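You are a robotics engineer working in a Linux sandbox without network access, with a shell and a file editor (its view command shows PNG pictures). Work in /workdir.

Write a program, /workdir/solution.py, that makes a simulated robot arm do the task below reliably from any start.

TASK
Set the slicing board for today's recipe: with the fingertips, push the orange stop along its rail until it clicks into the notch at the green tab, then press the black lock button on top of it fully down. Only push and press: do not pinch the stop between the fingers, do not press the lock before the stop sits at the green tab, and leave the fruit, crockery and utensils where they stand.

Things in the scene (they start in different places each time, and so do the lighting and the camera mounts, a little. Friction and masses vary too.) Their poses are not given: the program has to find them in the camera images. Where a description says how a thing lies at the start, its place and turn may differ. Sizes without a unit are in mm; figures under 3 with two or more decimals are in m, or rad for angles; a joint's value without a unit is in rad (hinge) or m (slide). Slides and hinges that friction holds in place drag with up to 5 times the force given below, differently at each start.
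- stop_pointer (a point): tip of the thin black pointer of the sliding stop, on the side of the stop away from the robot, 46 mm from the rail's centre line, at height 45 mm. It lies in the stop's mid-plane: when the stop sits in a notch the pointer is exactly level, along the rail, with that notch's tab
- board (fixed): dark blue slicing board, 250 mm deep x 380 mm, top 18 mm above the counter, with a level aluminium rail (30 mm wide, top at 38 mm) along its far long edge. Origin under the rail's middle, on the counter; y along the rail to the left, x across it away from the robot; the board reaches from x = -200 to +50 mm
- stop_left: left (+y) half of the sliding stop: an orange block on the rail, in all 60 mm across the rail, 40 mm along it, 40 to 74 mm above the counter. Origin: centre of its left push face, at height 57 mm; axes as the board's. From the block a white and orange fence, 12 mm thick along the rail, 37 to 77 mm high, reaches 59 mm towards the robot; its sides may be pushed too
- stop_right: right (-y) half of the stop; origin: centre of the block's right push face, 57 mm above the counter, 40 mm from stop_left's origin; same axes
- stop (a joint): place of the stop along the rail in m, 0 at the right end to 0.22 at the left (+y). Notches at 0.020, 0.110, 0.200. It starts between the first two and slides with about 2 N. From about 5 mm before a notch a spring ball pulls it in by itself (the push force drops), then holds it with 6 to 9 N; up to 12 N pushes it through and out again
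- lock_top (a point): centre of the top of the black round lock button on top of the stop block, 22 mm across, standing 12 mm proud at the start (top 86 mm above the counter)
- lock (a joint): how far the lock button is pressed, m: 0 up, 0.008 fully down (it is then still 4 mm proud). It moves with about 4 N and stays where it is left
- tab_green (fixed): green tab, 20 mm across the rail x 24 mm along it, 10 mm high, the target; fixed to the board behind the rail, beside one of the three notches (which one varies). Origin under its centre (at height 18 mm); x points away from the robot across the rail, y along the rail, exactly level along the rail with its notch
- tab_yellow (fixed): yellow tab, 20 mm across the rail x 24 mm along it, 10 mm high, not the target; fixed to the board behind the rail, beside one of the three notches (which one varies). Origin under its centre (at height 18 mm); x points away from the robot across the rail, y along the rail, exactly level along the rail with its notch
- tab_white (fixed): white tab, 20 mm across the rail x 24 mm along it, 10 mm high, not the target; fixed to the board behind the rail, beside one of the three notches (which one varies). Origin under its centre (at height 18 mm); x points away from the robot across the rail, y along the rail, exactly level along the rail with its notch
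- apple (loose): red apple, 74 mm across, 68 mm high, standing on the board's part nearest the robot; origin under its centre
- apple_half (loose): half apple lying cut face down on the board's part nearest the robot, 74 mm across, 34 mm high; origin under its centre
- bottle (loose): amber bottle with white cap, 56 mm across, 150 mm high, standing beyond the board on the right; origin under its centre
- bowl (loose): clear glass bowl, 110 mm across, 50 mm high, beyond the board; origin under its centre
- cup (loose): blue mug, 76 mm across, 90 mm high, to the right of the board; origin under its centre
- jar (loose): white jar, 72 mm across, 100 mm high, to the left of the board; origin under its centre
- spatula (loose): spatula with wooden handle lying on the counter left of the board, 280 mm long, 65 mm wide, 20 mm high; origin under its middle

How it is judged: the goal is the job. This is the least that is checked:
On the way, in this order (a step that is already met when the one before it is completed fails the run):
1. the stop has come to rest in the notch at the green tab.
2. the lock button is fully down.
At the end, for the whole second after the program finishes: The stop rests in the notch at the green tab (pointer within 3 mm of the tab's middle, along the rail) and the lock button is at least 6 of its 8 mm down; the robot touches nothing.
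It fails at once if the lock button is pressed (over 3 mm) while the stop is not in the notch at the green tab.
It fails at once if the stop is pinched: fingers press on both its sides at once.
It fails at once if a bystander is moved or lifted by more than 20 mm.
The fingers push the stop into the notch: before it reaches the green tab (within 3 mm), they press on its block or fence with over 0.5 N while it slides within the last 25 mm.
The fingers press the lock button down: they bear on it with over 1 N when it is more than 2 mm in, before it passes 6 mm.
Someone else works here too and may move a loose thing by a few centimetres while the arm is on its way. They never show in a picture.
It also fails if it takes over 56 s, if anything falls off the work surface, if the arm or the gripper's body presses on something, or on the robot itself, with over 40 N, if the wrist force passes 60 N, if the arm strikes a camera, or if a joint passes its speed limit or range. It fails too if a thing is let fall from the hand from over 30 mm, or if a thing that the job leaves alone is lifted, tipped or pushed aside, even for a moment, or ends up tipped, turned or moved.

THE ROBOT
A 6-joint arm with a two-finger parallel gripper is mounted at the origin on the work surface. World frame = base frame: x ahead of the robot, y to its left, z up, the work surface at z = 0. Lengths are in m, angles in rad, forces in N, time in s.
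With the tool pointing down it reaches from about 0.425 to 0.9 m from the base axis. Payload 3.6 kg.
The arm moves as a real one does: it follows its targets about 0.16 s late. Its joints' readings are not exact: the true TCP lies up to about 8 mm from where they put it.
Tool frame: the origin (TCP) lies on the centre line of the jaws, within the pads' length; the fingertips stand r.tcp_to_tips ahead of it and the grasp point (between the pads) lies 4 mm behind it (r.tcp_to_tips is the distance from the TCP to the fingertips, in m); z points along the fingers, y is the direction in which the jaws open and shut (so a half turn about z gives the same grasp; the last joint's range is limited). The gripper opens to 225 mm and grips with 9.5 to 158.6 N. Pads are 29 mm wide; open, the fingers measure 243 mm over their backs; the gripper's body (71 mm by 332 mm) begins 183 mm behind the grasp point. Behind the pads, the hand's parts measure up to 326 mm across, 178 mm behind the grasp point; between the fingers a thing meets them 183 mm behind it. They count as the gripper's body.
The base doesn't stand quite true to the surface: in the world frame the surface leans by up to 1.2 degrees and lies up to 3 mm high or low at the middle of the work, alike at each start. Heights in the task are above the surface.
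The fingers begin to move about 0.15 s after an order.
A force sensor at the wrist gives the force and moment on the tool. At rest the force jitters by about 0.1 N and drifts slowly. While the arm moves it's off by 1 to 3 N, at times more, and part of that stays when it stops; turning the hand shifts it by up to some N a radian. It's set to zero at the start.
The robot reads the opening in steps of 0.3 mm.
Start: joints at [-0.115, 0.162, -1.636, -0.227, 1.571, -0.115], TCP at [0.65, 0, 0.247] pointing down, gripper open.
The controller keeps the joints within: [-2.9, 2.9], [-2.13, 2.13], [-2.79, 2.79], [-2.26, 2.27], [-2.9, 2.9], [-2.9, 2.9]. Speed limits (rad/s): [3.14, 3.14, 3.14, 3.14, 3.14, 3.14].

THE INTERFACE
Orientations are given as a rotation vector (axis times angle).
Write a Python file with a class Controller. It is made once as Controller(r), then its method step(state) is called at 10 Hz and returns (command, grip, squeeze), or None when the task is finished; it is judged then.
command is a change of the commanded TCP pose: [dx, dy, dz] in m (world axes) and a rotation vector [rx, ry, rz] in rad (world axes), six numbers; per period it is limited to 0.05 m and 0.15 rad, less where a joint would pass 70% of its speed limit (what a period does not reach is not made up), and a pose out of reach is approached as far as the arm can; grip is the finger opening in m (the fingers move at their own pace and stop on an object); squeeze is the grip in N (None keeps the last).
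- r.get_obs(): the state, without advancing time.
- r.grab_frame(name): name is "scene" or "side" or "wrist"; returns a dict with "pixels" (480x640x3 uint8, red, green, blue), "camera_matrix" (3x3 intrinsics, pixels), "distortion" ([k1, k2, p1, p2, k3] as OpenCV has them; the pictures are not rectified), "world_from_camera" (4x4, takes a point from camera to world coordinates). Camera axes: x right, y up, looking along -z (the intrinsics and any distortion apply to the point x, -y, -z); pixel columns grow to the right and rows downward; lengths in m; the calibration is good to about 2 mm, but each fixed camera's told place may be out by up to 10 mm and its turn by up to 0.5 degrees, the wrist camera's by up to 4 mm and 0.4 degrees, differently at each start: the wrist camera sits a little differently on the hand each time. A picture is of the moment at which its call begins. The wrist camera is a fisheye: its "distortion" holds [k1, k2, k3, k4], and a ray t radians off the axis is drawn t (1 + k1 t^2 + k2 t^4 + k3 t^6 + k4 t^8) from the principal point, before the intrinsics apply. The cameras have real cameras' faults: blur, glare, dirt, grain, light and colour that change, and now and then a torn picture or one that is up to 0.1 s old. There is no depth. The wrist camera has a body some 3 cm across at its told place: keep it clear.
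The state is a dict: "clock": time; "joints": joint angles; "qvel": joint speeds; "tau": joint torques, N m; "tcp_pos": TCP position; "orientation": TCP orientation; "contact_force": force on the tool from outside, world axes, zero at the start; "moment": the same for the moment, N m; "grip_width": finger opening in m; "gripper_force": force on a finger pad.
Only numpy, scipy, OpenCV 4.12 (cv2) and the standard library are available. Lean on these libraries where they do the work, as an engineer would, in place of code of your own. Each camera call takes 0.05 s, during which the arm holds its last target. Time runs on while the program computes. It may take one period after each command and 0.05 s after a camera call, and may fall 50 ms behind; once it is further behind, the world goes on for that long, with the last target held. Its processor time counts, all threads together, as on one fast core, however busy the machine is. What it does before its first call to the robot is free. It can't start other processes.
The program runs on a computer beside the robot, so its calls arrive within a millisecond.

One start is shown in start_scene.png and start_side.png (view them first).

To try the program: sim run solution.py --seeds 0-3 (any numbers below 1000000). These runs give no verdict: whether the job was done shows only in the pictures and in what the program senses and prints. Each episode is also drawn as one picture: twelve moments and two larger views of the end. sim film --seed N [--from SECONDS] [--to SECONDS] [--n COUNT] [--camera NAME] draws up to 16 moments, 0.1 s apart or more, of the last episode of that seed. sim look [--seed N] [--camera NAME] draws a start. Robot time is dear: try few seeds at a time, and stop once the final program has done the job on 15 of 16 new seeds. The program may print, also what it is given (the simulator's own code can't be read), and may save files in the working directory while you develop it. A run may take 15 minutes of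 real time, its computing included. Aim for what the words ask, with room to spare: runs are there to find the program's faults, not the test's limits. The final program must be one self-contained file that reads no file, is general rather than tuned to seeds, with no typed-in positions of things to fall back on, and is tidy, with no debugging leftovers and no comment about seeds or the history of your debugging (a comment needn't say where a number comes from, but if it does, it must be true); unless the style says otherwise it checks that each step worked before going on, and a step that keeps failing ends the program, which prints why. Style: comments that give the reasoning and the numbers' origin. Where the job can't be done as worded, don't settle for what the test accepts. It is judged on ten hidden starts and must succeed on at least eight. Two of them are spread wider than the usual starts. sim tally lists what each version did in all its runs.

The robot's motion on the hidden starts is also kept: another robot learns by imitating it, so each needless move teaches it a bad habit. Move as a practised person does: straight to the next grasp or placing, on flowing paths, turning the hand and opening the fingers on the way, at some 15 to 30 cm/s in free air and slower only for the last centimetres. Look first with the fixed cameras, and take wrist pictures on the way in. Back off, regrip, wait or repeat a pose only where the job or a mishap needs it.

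View /workdir/start_scene.png

View /workdir/start_side.png

```bash
cd /workdir; ls -la; sim --help; sim run --help; sim look --help; sim film --help; nproc; python3 -V
```

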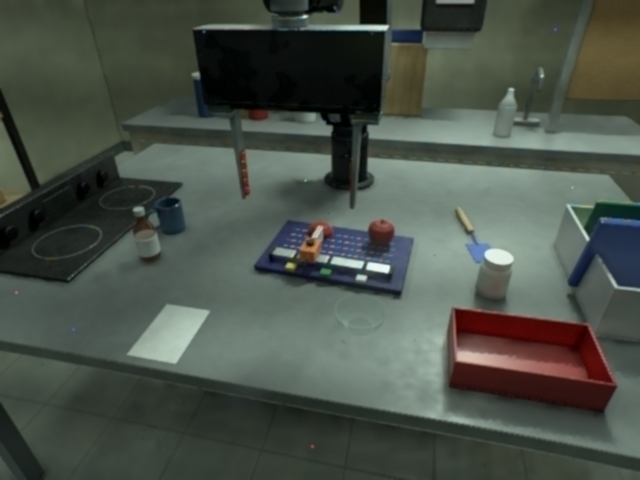

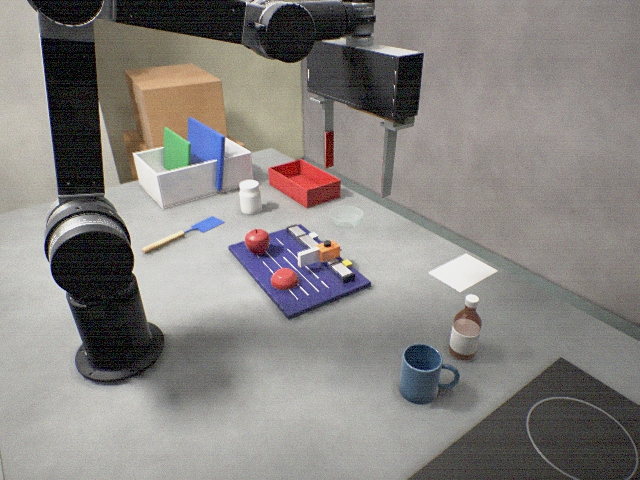

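```text
total 924
drwxr-xr-x  3 agent agent   4096 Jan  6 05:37 .
drwxr-xr-x 23 root  root    4096 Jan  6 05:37 ..
drwxr-xr-x  2 agent agent   4096 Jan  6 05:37 pics
-rw-r--r--  1 agent agent 305123 Jan  1  1970 start_scene.png
-rw-r--r--  1 agent agent 624604 Jan  1  1970 start_side.png
usage: sim [-h] {run,look,film,tally} ...

positional arguments:
  {run,look,film,tally}

options:
  -h, --help            show this help message and exit
usage: sim run [-h] [--seeds SEEDS] [--film] program

positional arguments:
  program

options:
  -h, --help     show this help message and exit
  --seeds SEEDS
  --film
usage: sim look [-h] [--seed SEED] [--camera CAMERA]

options:
  -h, --help       show this help message and exit
  --seed SEED
  --camera CAMERA
usage: sim film [-h] [--seed SEED] [--from START] [--to STOP] [--n N]
                [--camera CAMERA]

options:
  -h, --help       show this help message and exit
  --seed SEED
  --from START
  --to STOP
  --n N
  --camera CAMERA
4
Python 3.13.15
```

```bash
cd /workdir; mkdir -p dev data; for s in 0 1 2 3; do sim look --seed $s --camera wrist; done; sim look --seed 1; ls pics; sim tally
```

```text
picture: /workdir/pics/look_1.png
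picture: /workdir/pics/look_2.png
picture: /workdir/pics/look_3.png
picture: /workdir/pics/look_4.png
picture: /workdir/pics/look_5.png
look_1.png
look_2.png
look_3.png
look_4.png
look_5.png
no runs yet
```

View /workdir/pics/look_1.png

View /workdir/pics/look_2.png

View /workdir/pics/look_5.png

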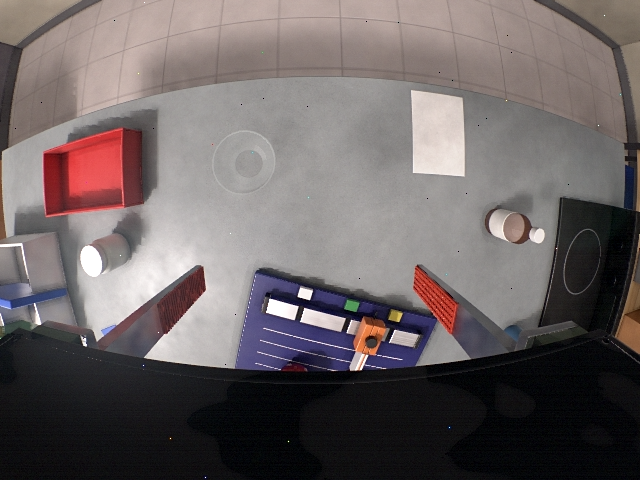

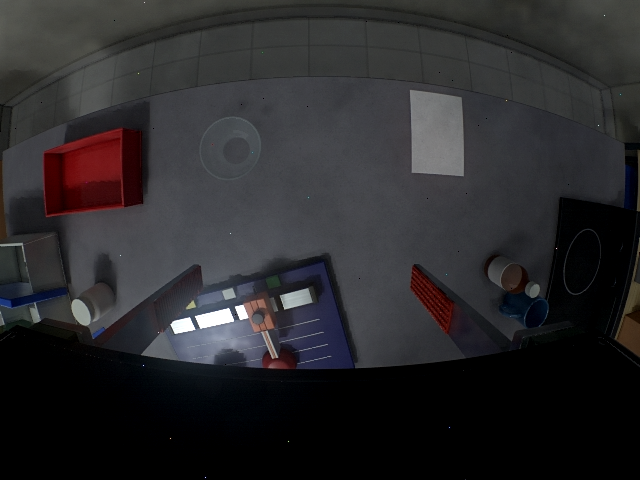

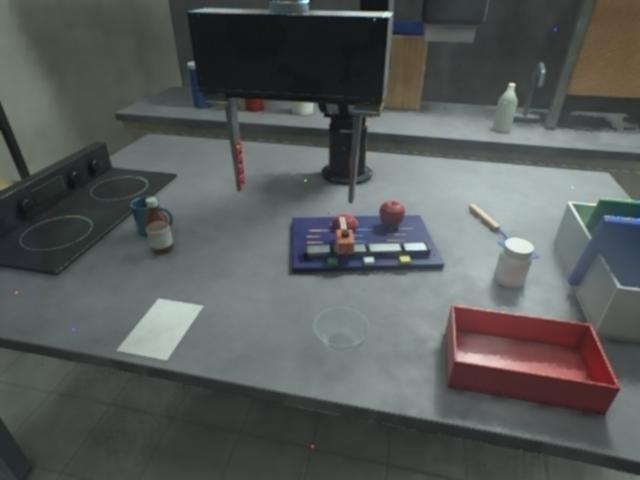

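```bash
cd /workdir; cat > dev/cap.py <<'E'
import numpy as np, pickle, os, glob
class Controller:
    def __init__(s,r):
        s.r=r; s.k=0; s.fr=[]
        print(r.tcp_to_tips, [a for a in dir(r) if not a.startswith('_')])
    def step(s,st):
        if s.k==0:
            print(st)
            for n in ('scene','side','wrist','scene','side','wrist'):
                f=s.r.grab_frame(n); f['name']=n; f['state']=s.r.get_obs(); s.fr.append(f)
        s.k+=1
        if s.k%5==0:
            f=s.r.grab_frame('wrist'); f['name']='wrist'; f['state']=s.r.get_obs(); s.fr.append(f); print(st['clock'],st['grip_width'])
        if s.k>25:
            n=len(glob.glob('/workdir/data/cap*.pkl'))
            pickle.dump(s.fr,open(f'/workdir/data/cap{n}.pkl','wb'))
            for f in s.fr[:3]: print(f['name'],f['camera_matrix'],f['distortion'],f['world_from_camera'])
            return None
        return np.zeros(6),0.0,20
E
time sim run dev/cap.py --seeds 0; ls data
```

```text
seed 0: ran (4.35 s)
  peaks (forces smoothed over 0.04 s; joint_speed as a share of its limit): {'wrist_N': 0.46, 'joint_speed': 0.0}
  printed:
    0.008 ['Unreachable', 'get_obs', 'grab_frame', 'tcp_to_tips']
    {'clock': 0.0, 'joints': array([-0.11531565,  0.16184002, -1.63629335, -0.22642215,  1.57079817,
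           -0.11532378]), 'qvel': array([ 8.87484476e-04, -4.35870212e-04, -2.16913457e-03, -4.07411897e-04,
           -1.31119397e-03, -3.48830827e-05]), 'tau': array([ 6.37510885e-01, -5.14334514e+01,  4.07233482e+01, -1.11061196e+01,
            2.48433293e-03,  2.32067050e-02]), 'tcp_pos': array([6.49737473e-01, 3.19597107e-05, 2.46034799e-01]), 'orientation': array([-3.14148523e+00, -1.27818592e-05,  1.42718092e-03]), 'contact_force': array([0., 0., 0.]), 'moment': array([-7.41473489e-05, -1.04327689e-03,  6.31089039e-04]), 'gripper_force': 0.0, 'grip_width': 0.22479600000000002}
    0.7 0.197054
    1.25 0.12269400000000001
    1.8 0.048620000000000003
    2.35 0.000572
    2.9 0.000572
    scene [[426.42666667   0.         319.5       ]
     [  0.         426.42666667 239.5       ]
     [  0.           0.           1.        ]] [-0.05  0.06  0.    0.    0.  ] [[-0.24715044 -0.54744963  0.79950958  1.40320319]
     [ 0.96897532 -0.13804503  0.20501315  0.23378976]
     [-0.00186605  0.82537414  0.56458307  0.67670404]
     [ 0.          0.          0.          1.        ]]
    side [[462.02         0.         323.15333333]
     [  0.         462.16       241.62666667]
     [  0.           0.           1.        ]] [ 5.900e-03 -4.444e-02 -1.500e-04 -7.000e-05  3.001e-02] [[ 0.81091204  0.28491267 -0.51112272 -0.07555226]
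     [-0.58492135  0.42001997 -0.69386616 -0.86969356]
     [ 0.01699049  0.86163101  0.50725075  0.70839075]
     [ 0.          0.          0.          1.        ]]
    wrist [[299.944   0.    315.836]
     [  0.    299.948 250.448]
     [  0.      0.      1.   ]] [-2.335e-02 -2.700e-04 -9.000e-05 -5.200e-04] [[-3.61207734e-04  9.70573896e-01  2.40803203e-01  7.49231402e-01]
     [-9.99999710e-01 -1.89224012e-04 -7.37331318e-04 -9.26832492e-03]
     [-6.70068782e-04 -2.40803400e-01  9.70573683e-01  5.32292111e-01]
     [ 0.00000000e+00  0.00000000e+00  0.00000000e+00  1.00000000e+00]]
seed 0 drawn, picture: /workdir/pics/film_1_0.png
1 run
cap0.pkl

real	0m10.200s
user	0m0.049s
sys	0m0.008s
```

```bash
cd /workdir; sed -e 's/s.k>25/s.k>0/' -e '/print/d' dev/cap.py > dev/cap1.py; sed -i '/for f in s.fr\[:3\]/d; s/^        if s.k%5==0:/        if s.k%5==0: pass/' dev/cap1.py; cat dev/cap1.py; sim run dev/cap1.py --seeds 1-11 | grep -v peaks; ls data
cat > dev/show.py <<'E'
import pickle,cv2,numpy as np
fr=pickle.load(open('data/cap0.pkl','rb'))
im=fr[-1]['pixels'][...,::-1]
cv2.imwrite('dev/a.png',cv2.resize(im[180:420,160:480],None,fx=4,fy=4,interpolation=cv2.INTER_CUBIC))
E
python3 dev/show.py
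```

View /workdir/dev/a.png

View /workdir/pics/film_1_0.png

```text
import numpy as np, pickle, os, glob
class Controller:
    def __init__(s,r):
        s.r=r; s.k=0; s.fr=[]
    def step(s,st):
        if s.k==0:
            for n in ('scene','side','wrist','scene','side','wrist'):
                f=s.r.grab_frame(n); f['name']=n; f['state']=s.r.get_obs(); s.fr.append(f)
        s.k+=1
        if s.k%5==0: pass
        if s.k>0:
            n=len(glob.glob('/workdir/data/cap*.pkl'))
            pickle.dump(s.fr,open(f'/workdir/data/cap{n}.pkl','wb'))
            return None
        return np.zeros(6),0.0,20
seed 1: ran (1.6 s)
seed 2: ran (1.6 s)
seed 3: ran (1.6 s)
seed 4: ran (1.6 s)
seed 5: ran (1.6 s)
seed 6: ran (1.6 s)
seed 7: ran (1.6 s)
seed 8: ran (1.6 s)
seed 9: ran (1.6 s)
seed 10: ran (1.6 s)
seed 11: ran (1.6 s)
11 run
cap0.pkl
cap1.pkl
cap10.pkl
cap11.pkl
cap2.pkl
cap3.pkl
cap4.pkl
cap5.pkl
cap6.pkl
cap7.pkl
cap8.pkl
cap9.pkl
```

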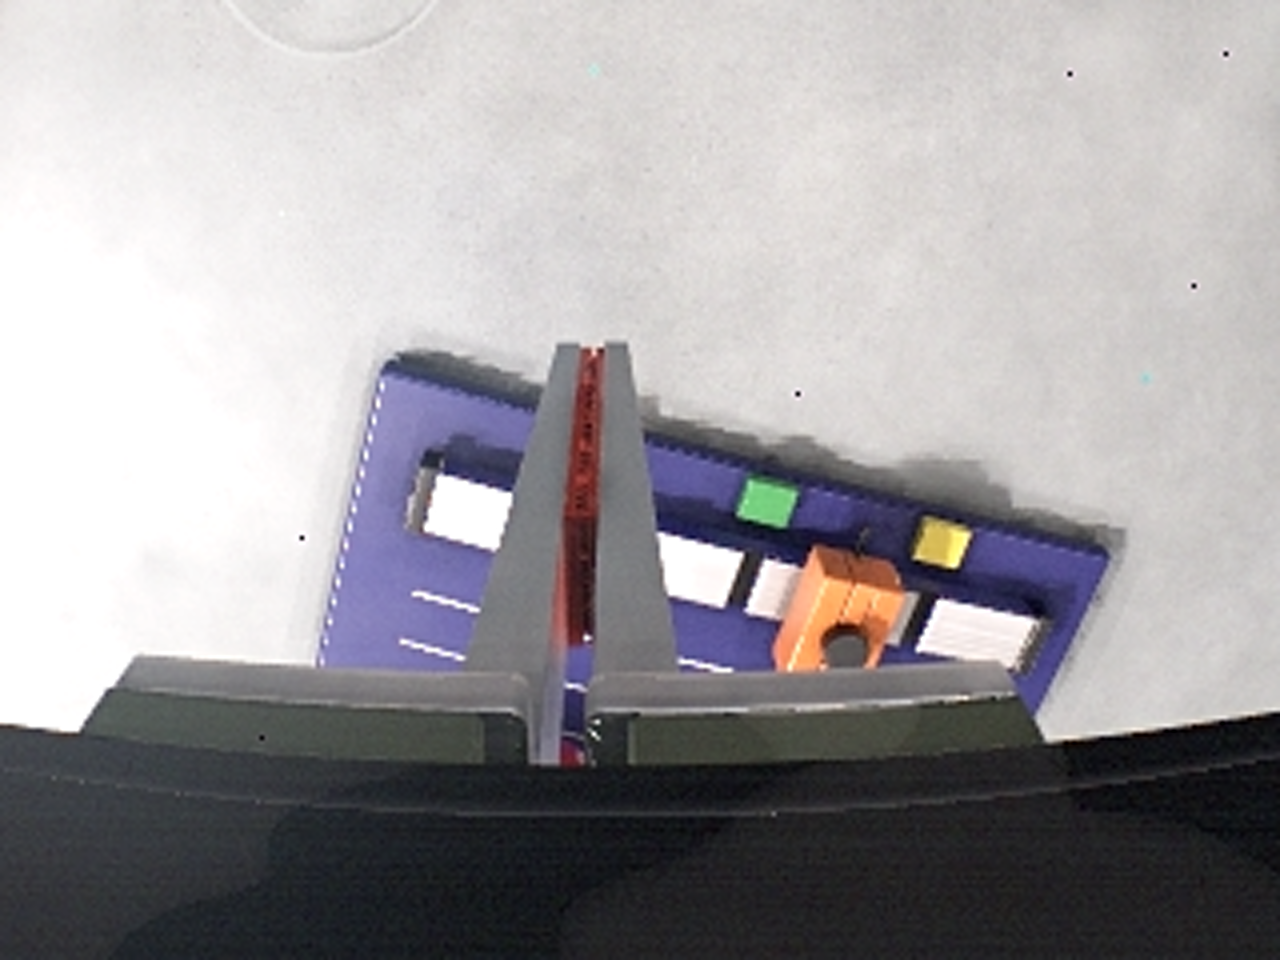

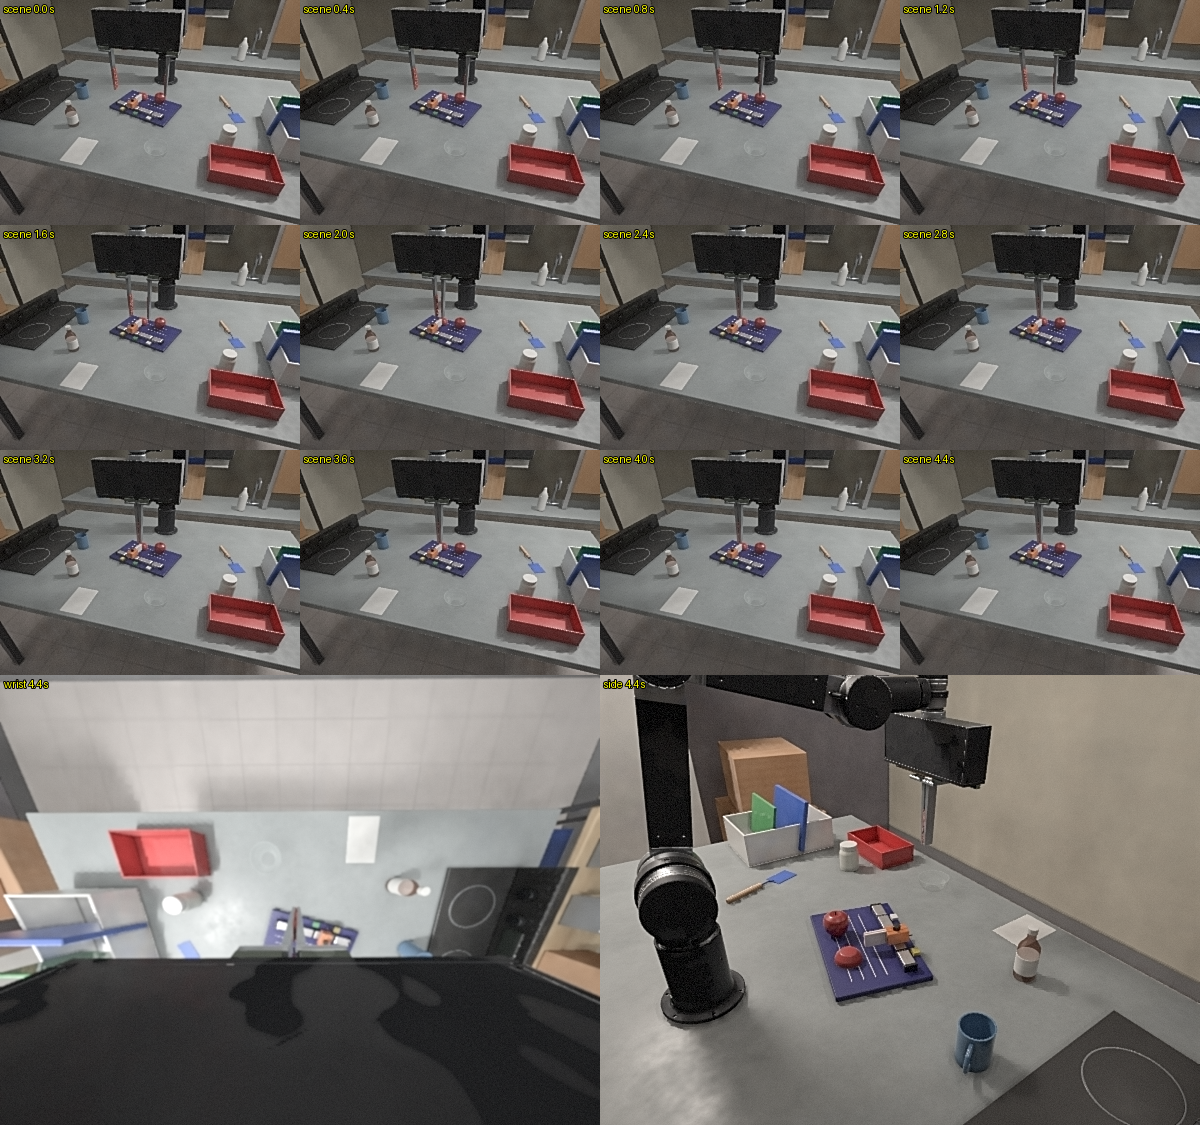

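```bash
cd /workdir; cat > dev/ortho.py <<'E'
import pickle,cv2,numpy as np
def project(f,P):
    T=f['world_from_camera']; c=(P-T[:3,3])@T[:3,:3]*[1,-1,-1]
    K=f['camera_matrix']; d=np.asarray(f['distortion'])
    if len(d)==4:
        r=np.hypot(c[...,0],c[...,1])+1e-12; t=np.arctan2(r,c[...,2]); s=t*(1+d[0]*t**2+d[1]*t**4+d[2]*t**6+d[3]*t**8)/r
        x=c[...,0]*s;y=c[...,1]*s
    else:
        x=c[...,0]/c[...,2];y=c[...,1]/c[...,2];r2=x*x+y*y;s=1+d[0]*r2+d[1]*r2**2+d[4]*r2**3
        x,y=x*s+2*d[2]*x*y+d[3]*(r2+2*x*x),y*s+d[2]*(r2+2*y*y)+2*d[3]*x*y
    return np.stack([K[0,0]*x+K[0,2],K[1,1]*y+K[1,2]],-1)
def ortho(f,z=0.028,res=0.00125):
    xs=np.arange(0.80,0.32,-res); ys=np.arange(0.32,-0.32,-res)
    X,Y=np.meshgrid(xs,ys,indexing='ij')
    uv=project(f,np.stack([X,Y,X*0+z],-1)).astype(np.float32)
    return cv2.remap(f['pixels'],uv,None,cv2.INTER_CUBIC)
if __name__=='__main__':
  for b in range(3):
    rows=[]
    for i in range(4*b,4*b+4):
        fr=pickle.load(open(f'data/cap{i}.pkl','rb'))
        rows.append(np.hstack([ortho(f) for f in fr[:3]]))
    cv2.imwrite(f'dev/o{b}.png',np.vstack(rows)[...,::-1])
E
python3 dev/ortho.py
```

View /workdir/dev/o0.png

View /workdir/dev/o1.png

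View /workdir/dev/o2.png

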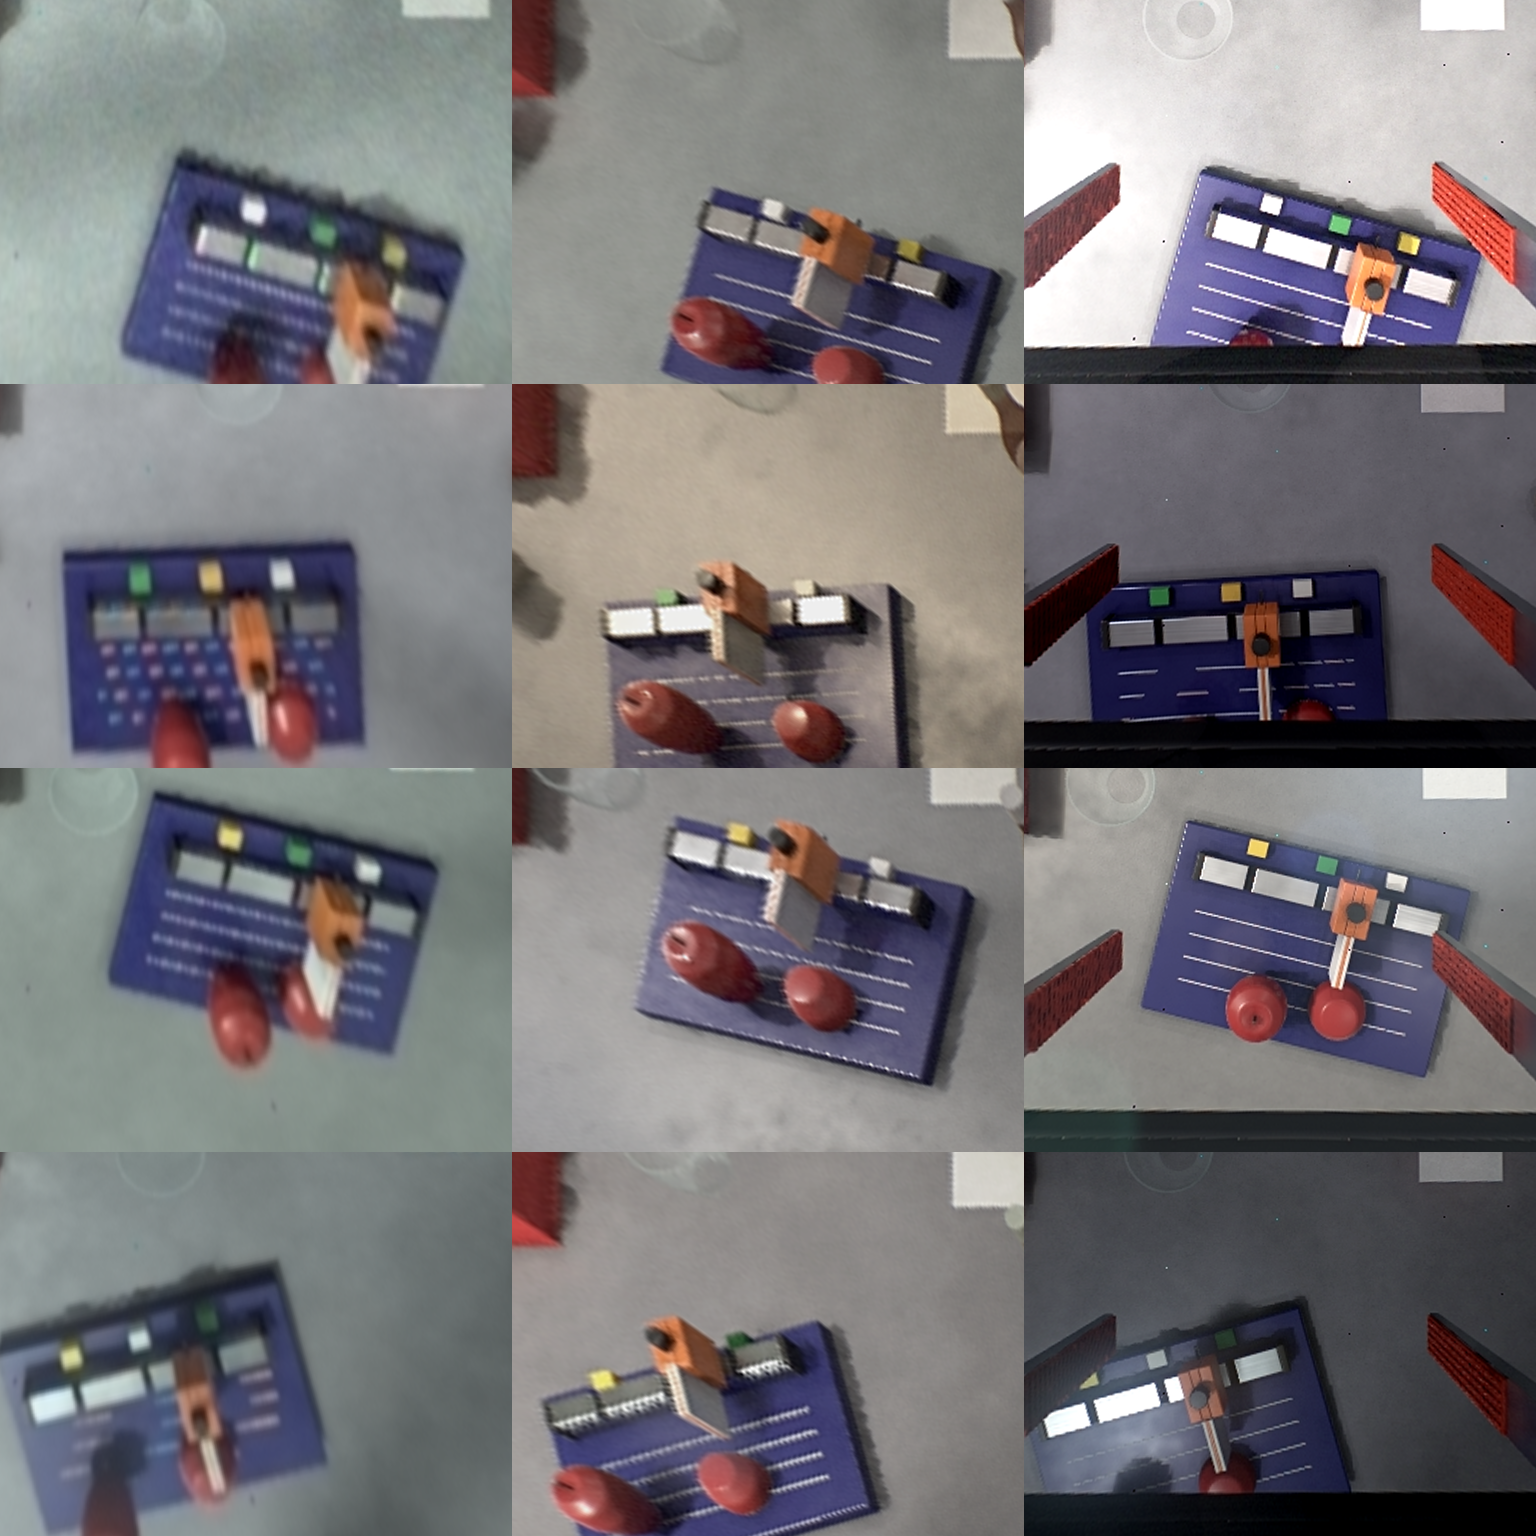

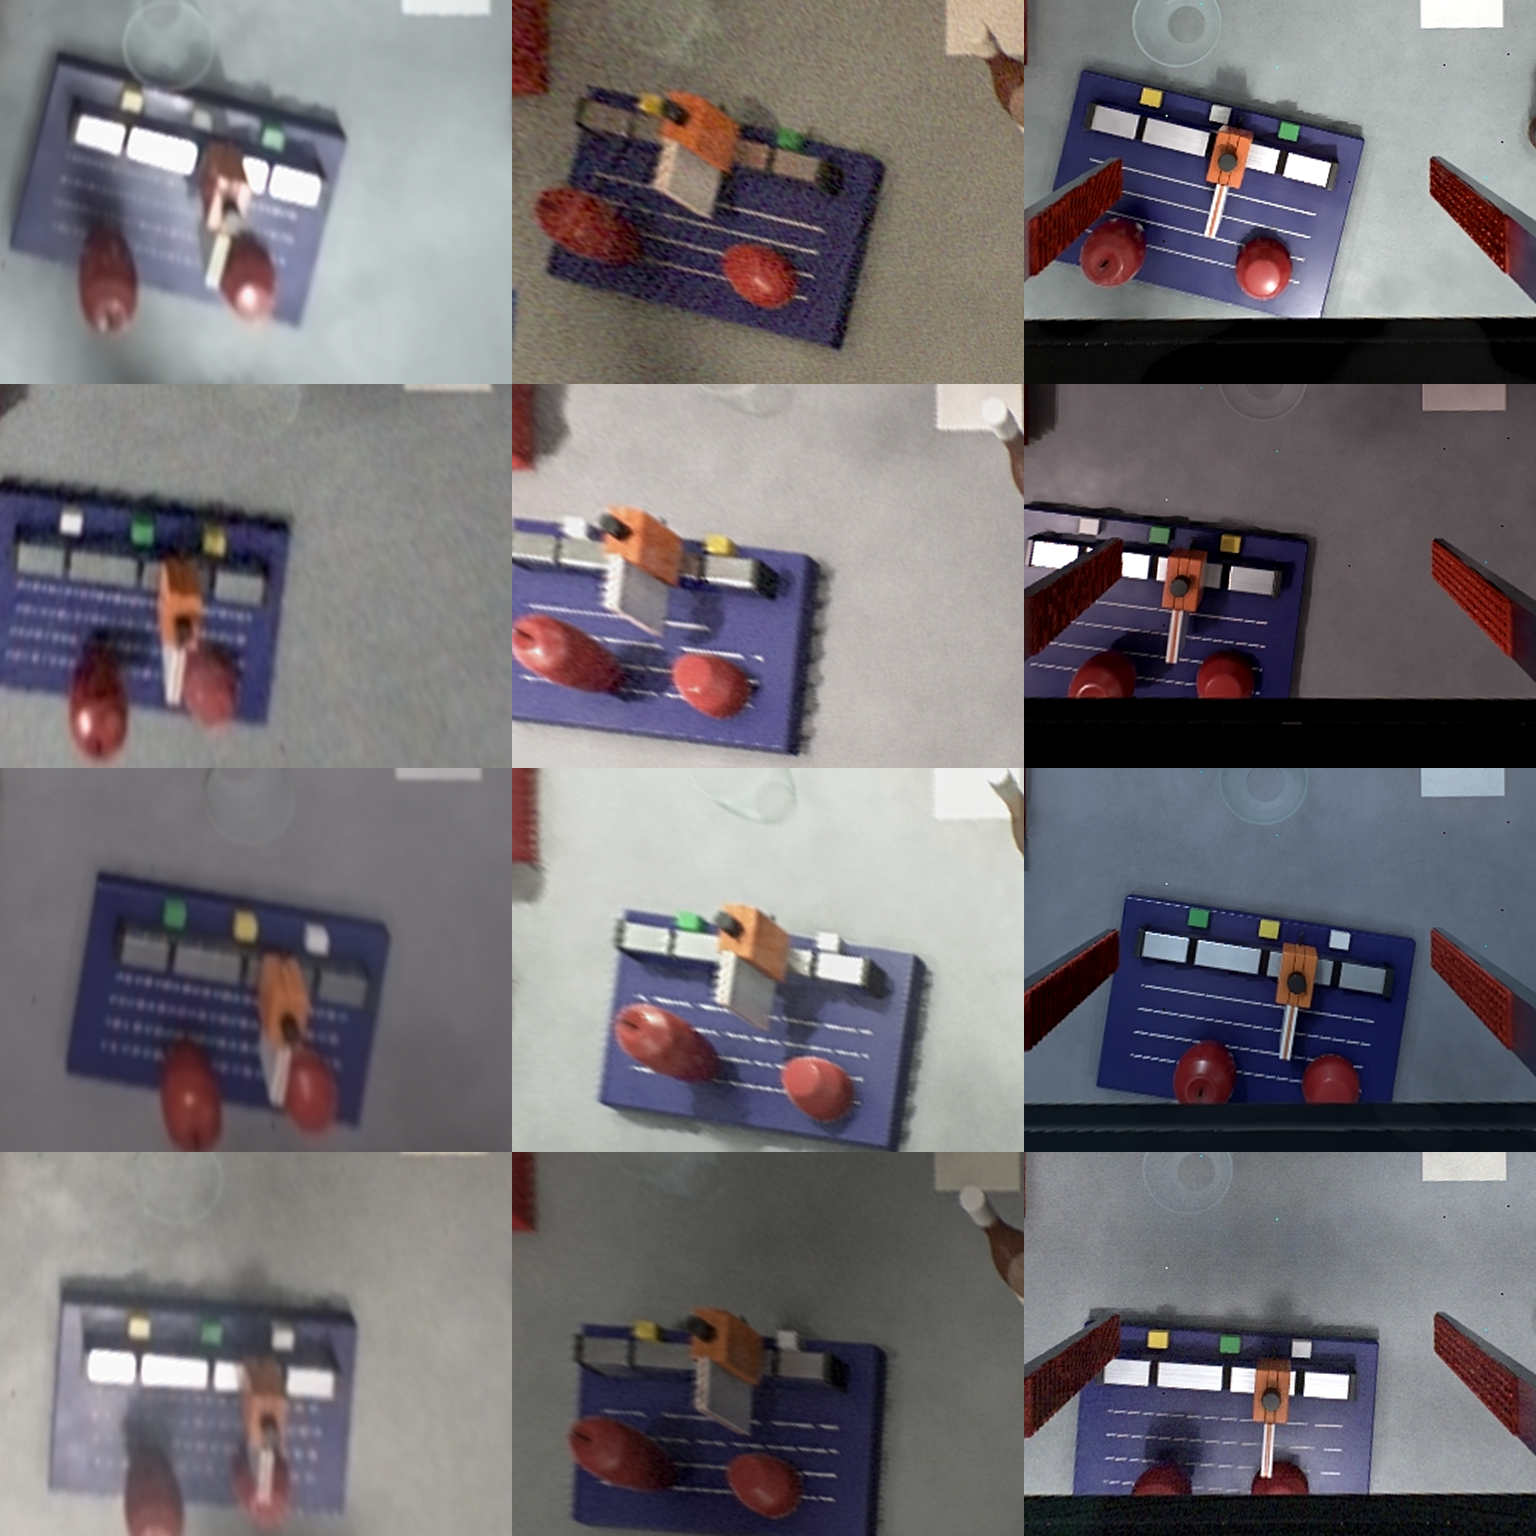

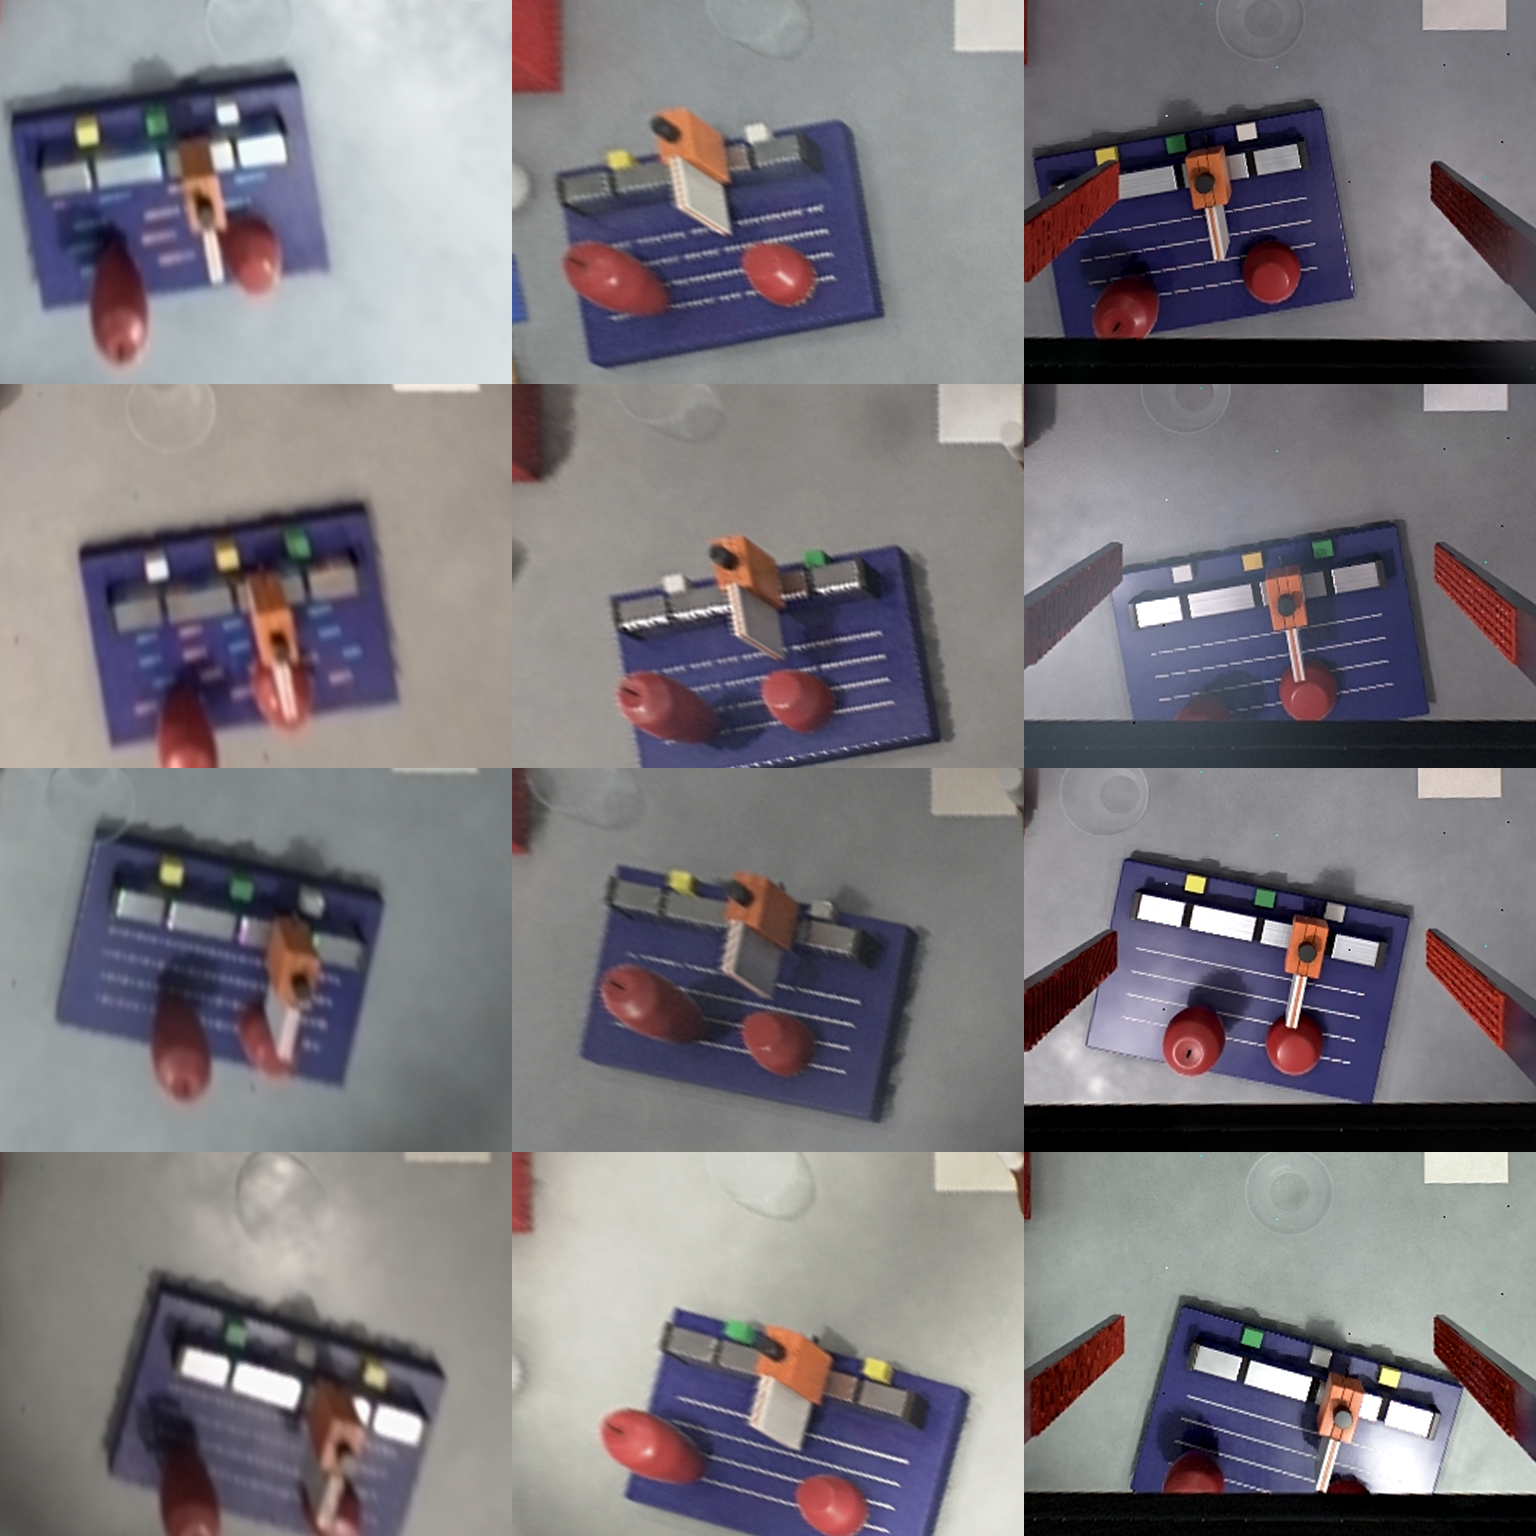

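```bash
cd /workdir; cat > dev/meas.py <<'E'
import pickle,cv2,numpy as np,sys
sys.path.insert(0,'dev')
from ortho import *
from scipy.optimize import least_squares
from scipy.spatial.transform import Rotation as R
fr=pickle.load(open('data/cap10.pkl','rb')); f=fr[2]
# board corners picked in the ortho sheet
pts=np.array([[1127-1024,858-768],[1411-1024,912-768],[1371-1024,1101-768],[1087-1024,1046-768]])
W=np.c_[0.8-pts[:,1]*.00125,0.32-pts[:,0]*.00125,[0.028]*4]
uv=project(f,W)
M=np.array([[.05,.19,.018],[.05,-.19,.018],[-.2,-.19,.018],[-.2,.19,.018]])
tf=lambda p,P:R.from_euler('z',p[3]).apply(P)+p[:3]
r=least_squares(lambda p:(project(f,tf(p,M))-uv).ravel(),[.6,0,0,0]);print(r.x,r.fun)
rows=[]
for z in (0.028,0.038,0.074,0.086):
    res=.00025
    X,Y=np.meshgrid(np.arange(.06,-.04,-res),np.arange(.2,-.2,-res),indexing='ij')
    P=tf(r.x,np.stack([X,Y,X*0+z],-1).reshape(-1,3)).reshape(*X.shape,3)
    im=cv2.remap(f['pixels'],project(f,P).astype(np.float32),None,cv2.INTER_CUBIC)
    for k in range(0,1600,40): im[:10,k]=(255,0,0); im[236:244,k]=(255,0,0)
    for k in range(0,400,40): im[k,:10]=(255,0,0); im[k,795:805]=(255,0,0)
    rows.append(im)
cv2.imwrite('dev/a.png',np.vstack(rows)[...,::-1])
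ims=[cv2.resize(pickle.load(open(f'data/cap{i}.pkl','rb'))[1]['pixels'][190:320,220:400],None,fx=4,fy=4,interpolation=cv2.INTER_CUBIC) for i in (0,2,6,11)]
cv2.imwrite('dev/b.png',np.vstack([np.hstack(ims[:2]),np.hstack(ims[2:])])[...,::-1])
E
python3 dev/meas.py
```

View /workdir/dev/a.png

View /workdir/dev/b.png

```text
[ 0.59951289  0.02611152 -0.01414293 -0.19559224] [-0.95657395 -0.4665857  -0.6640851   1.1269814   1.20928147 -0.10948189
  0.63136991 -0.72187684]
```

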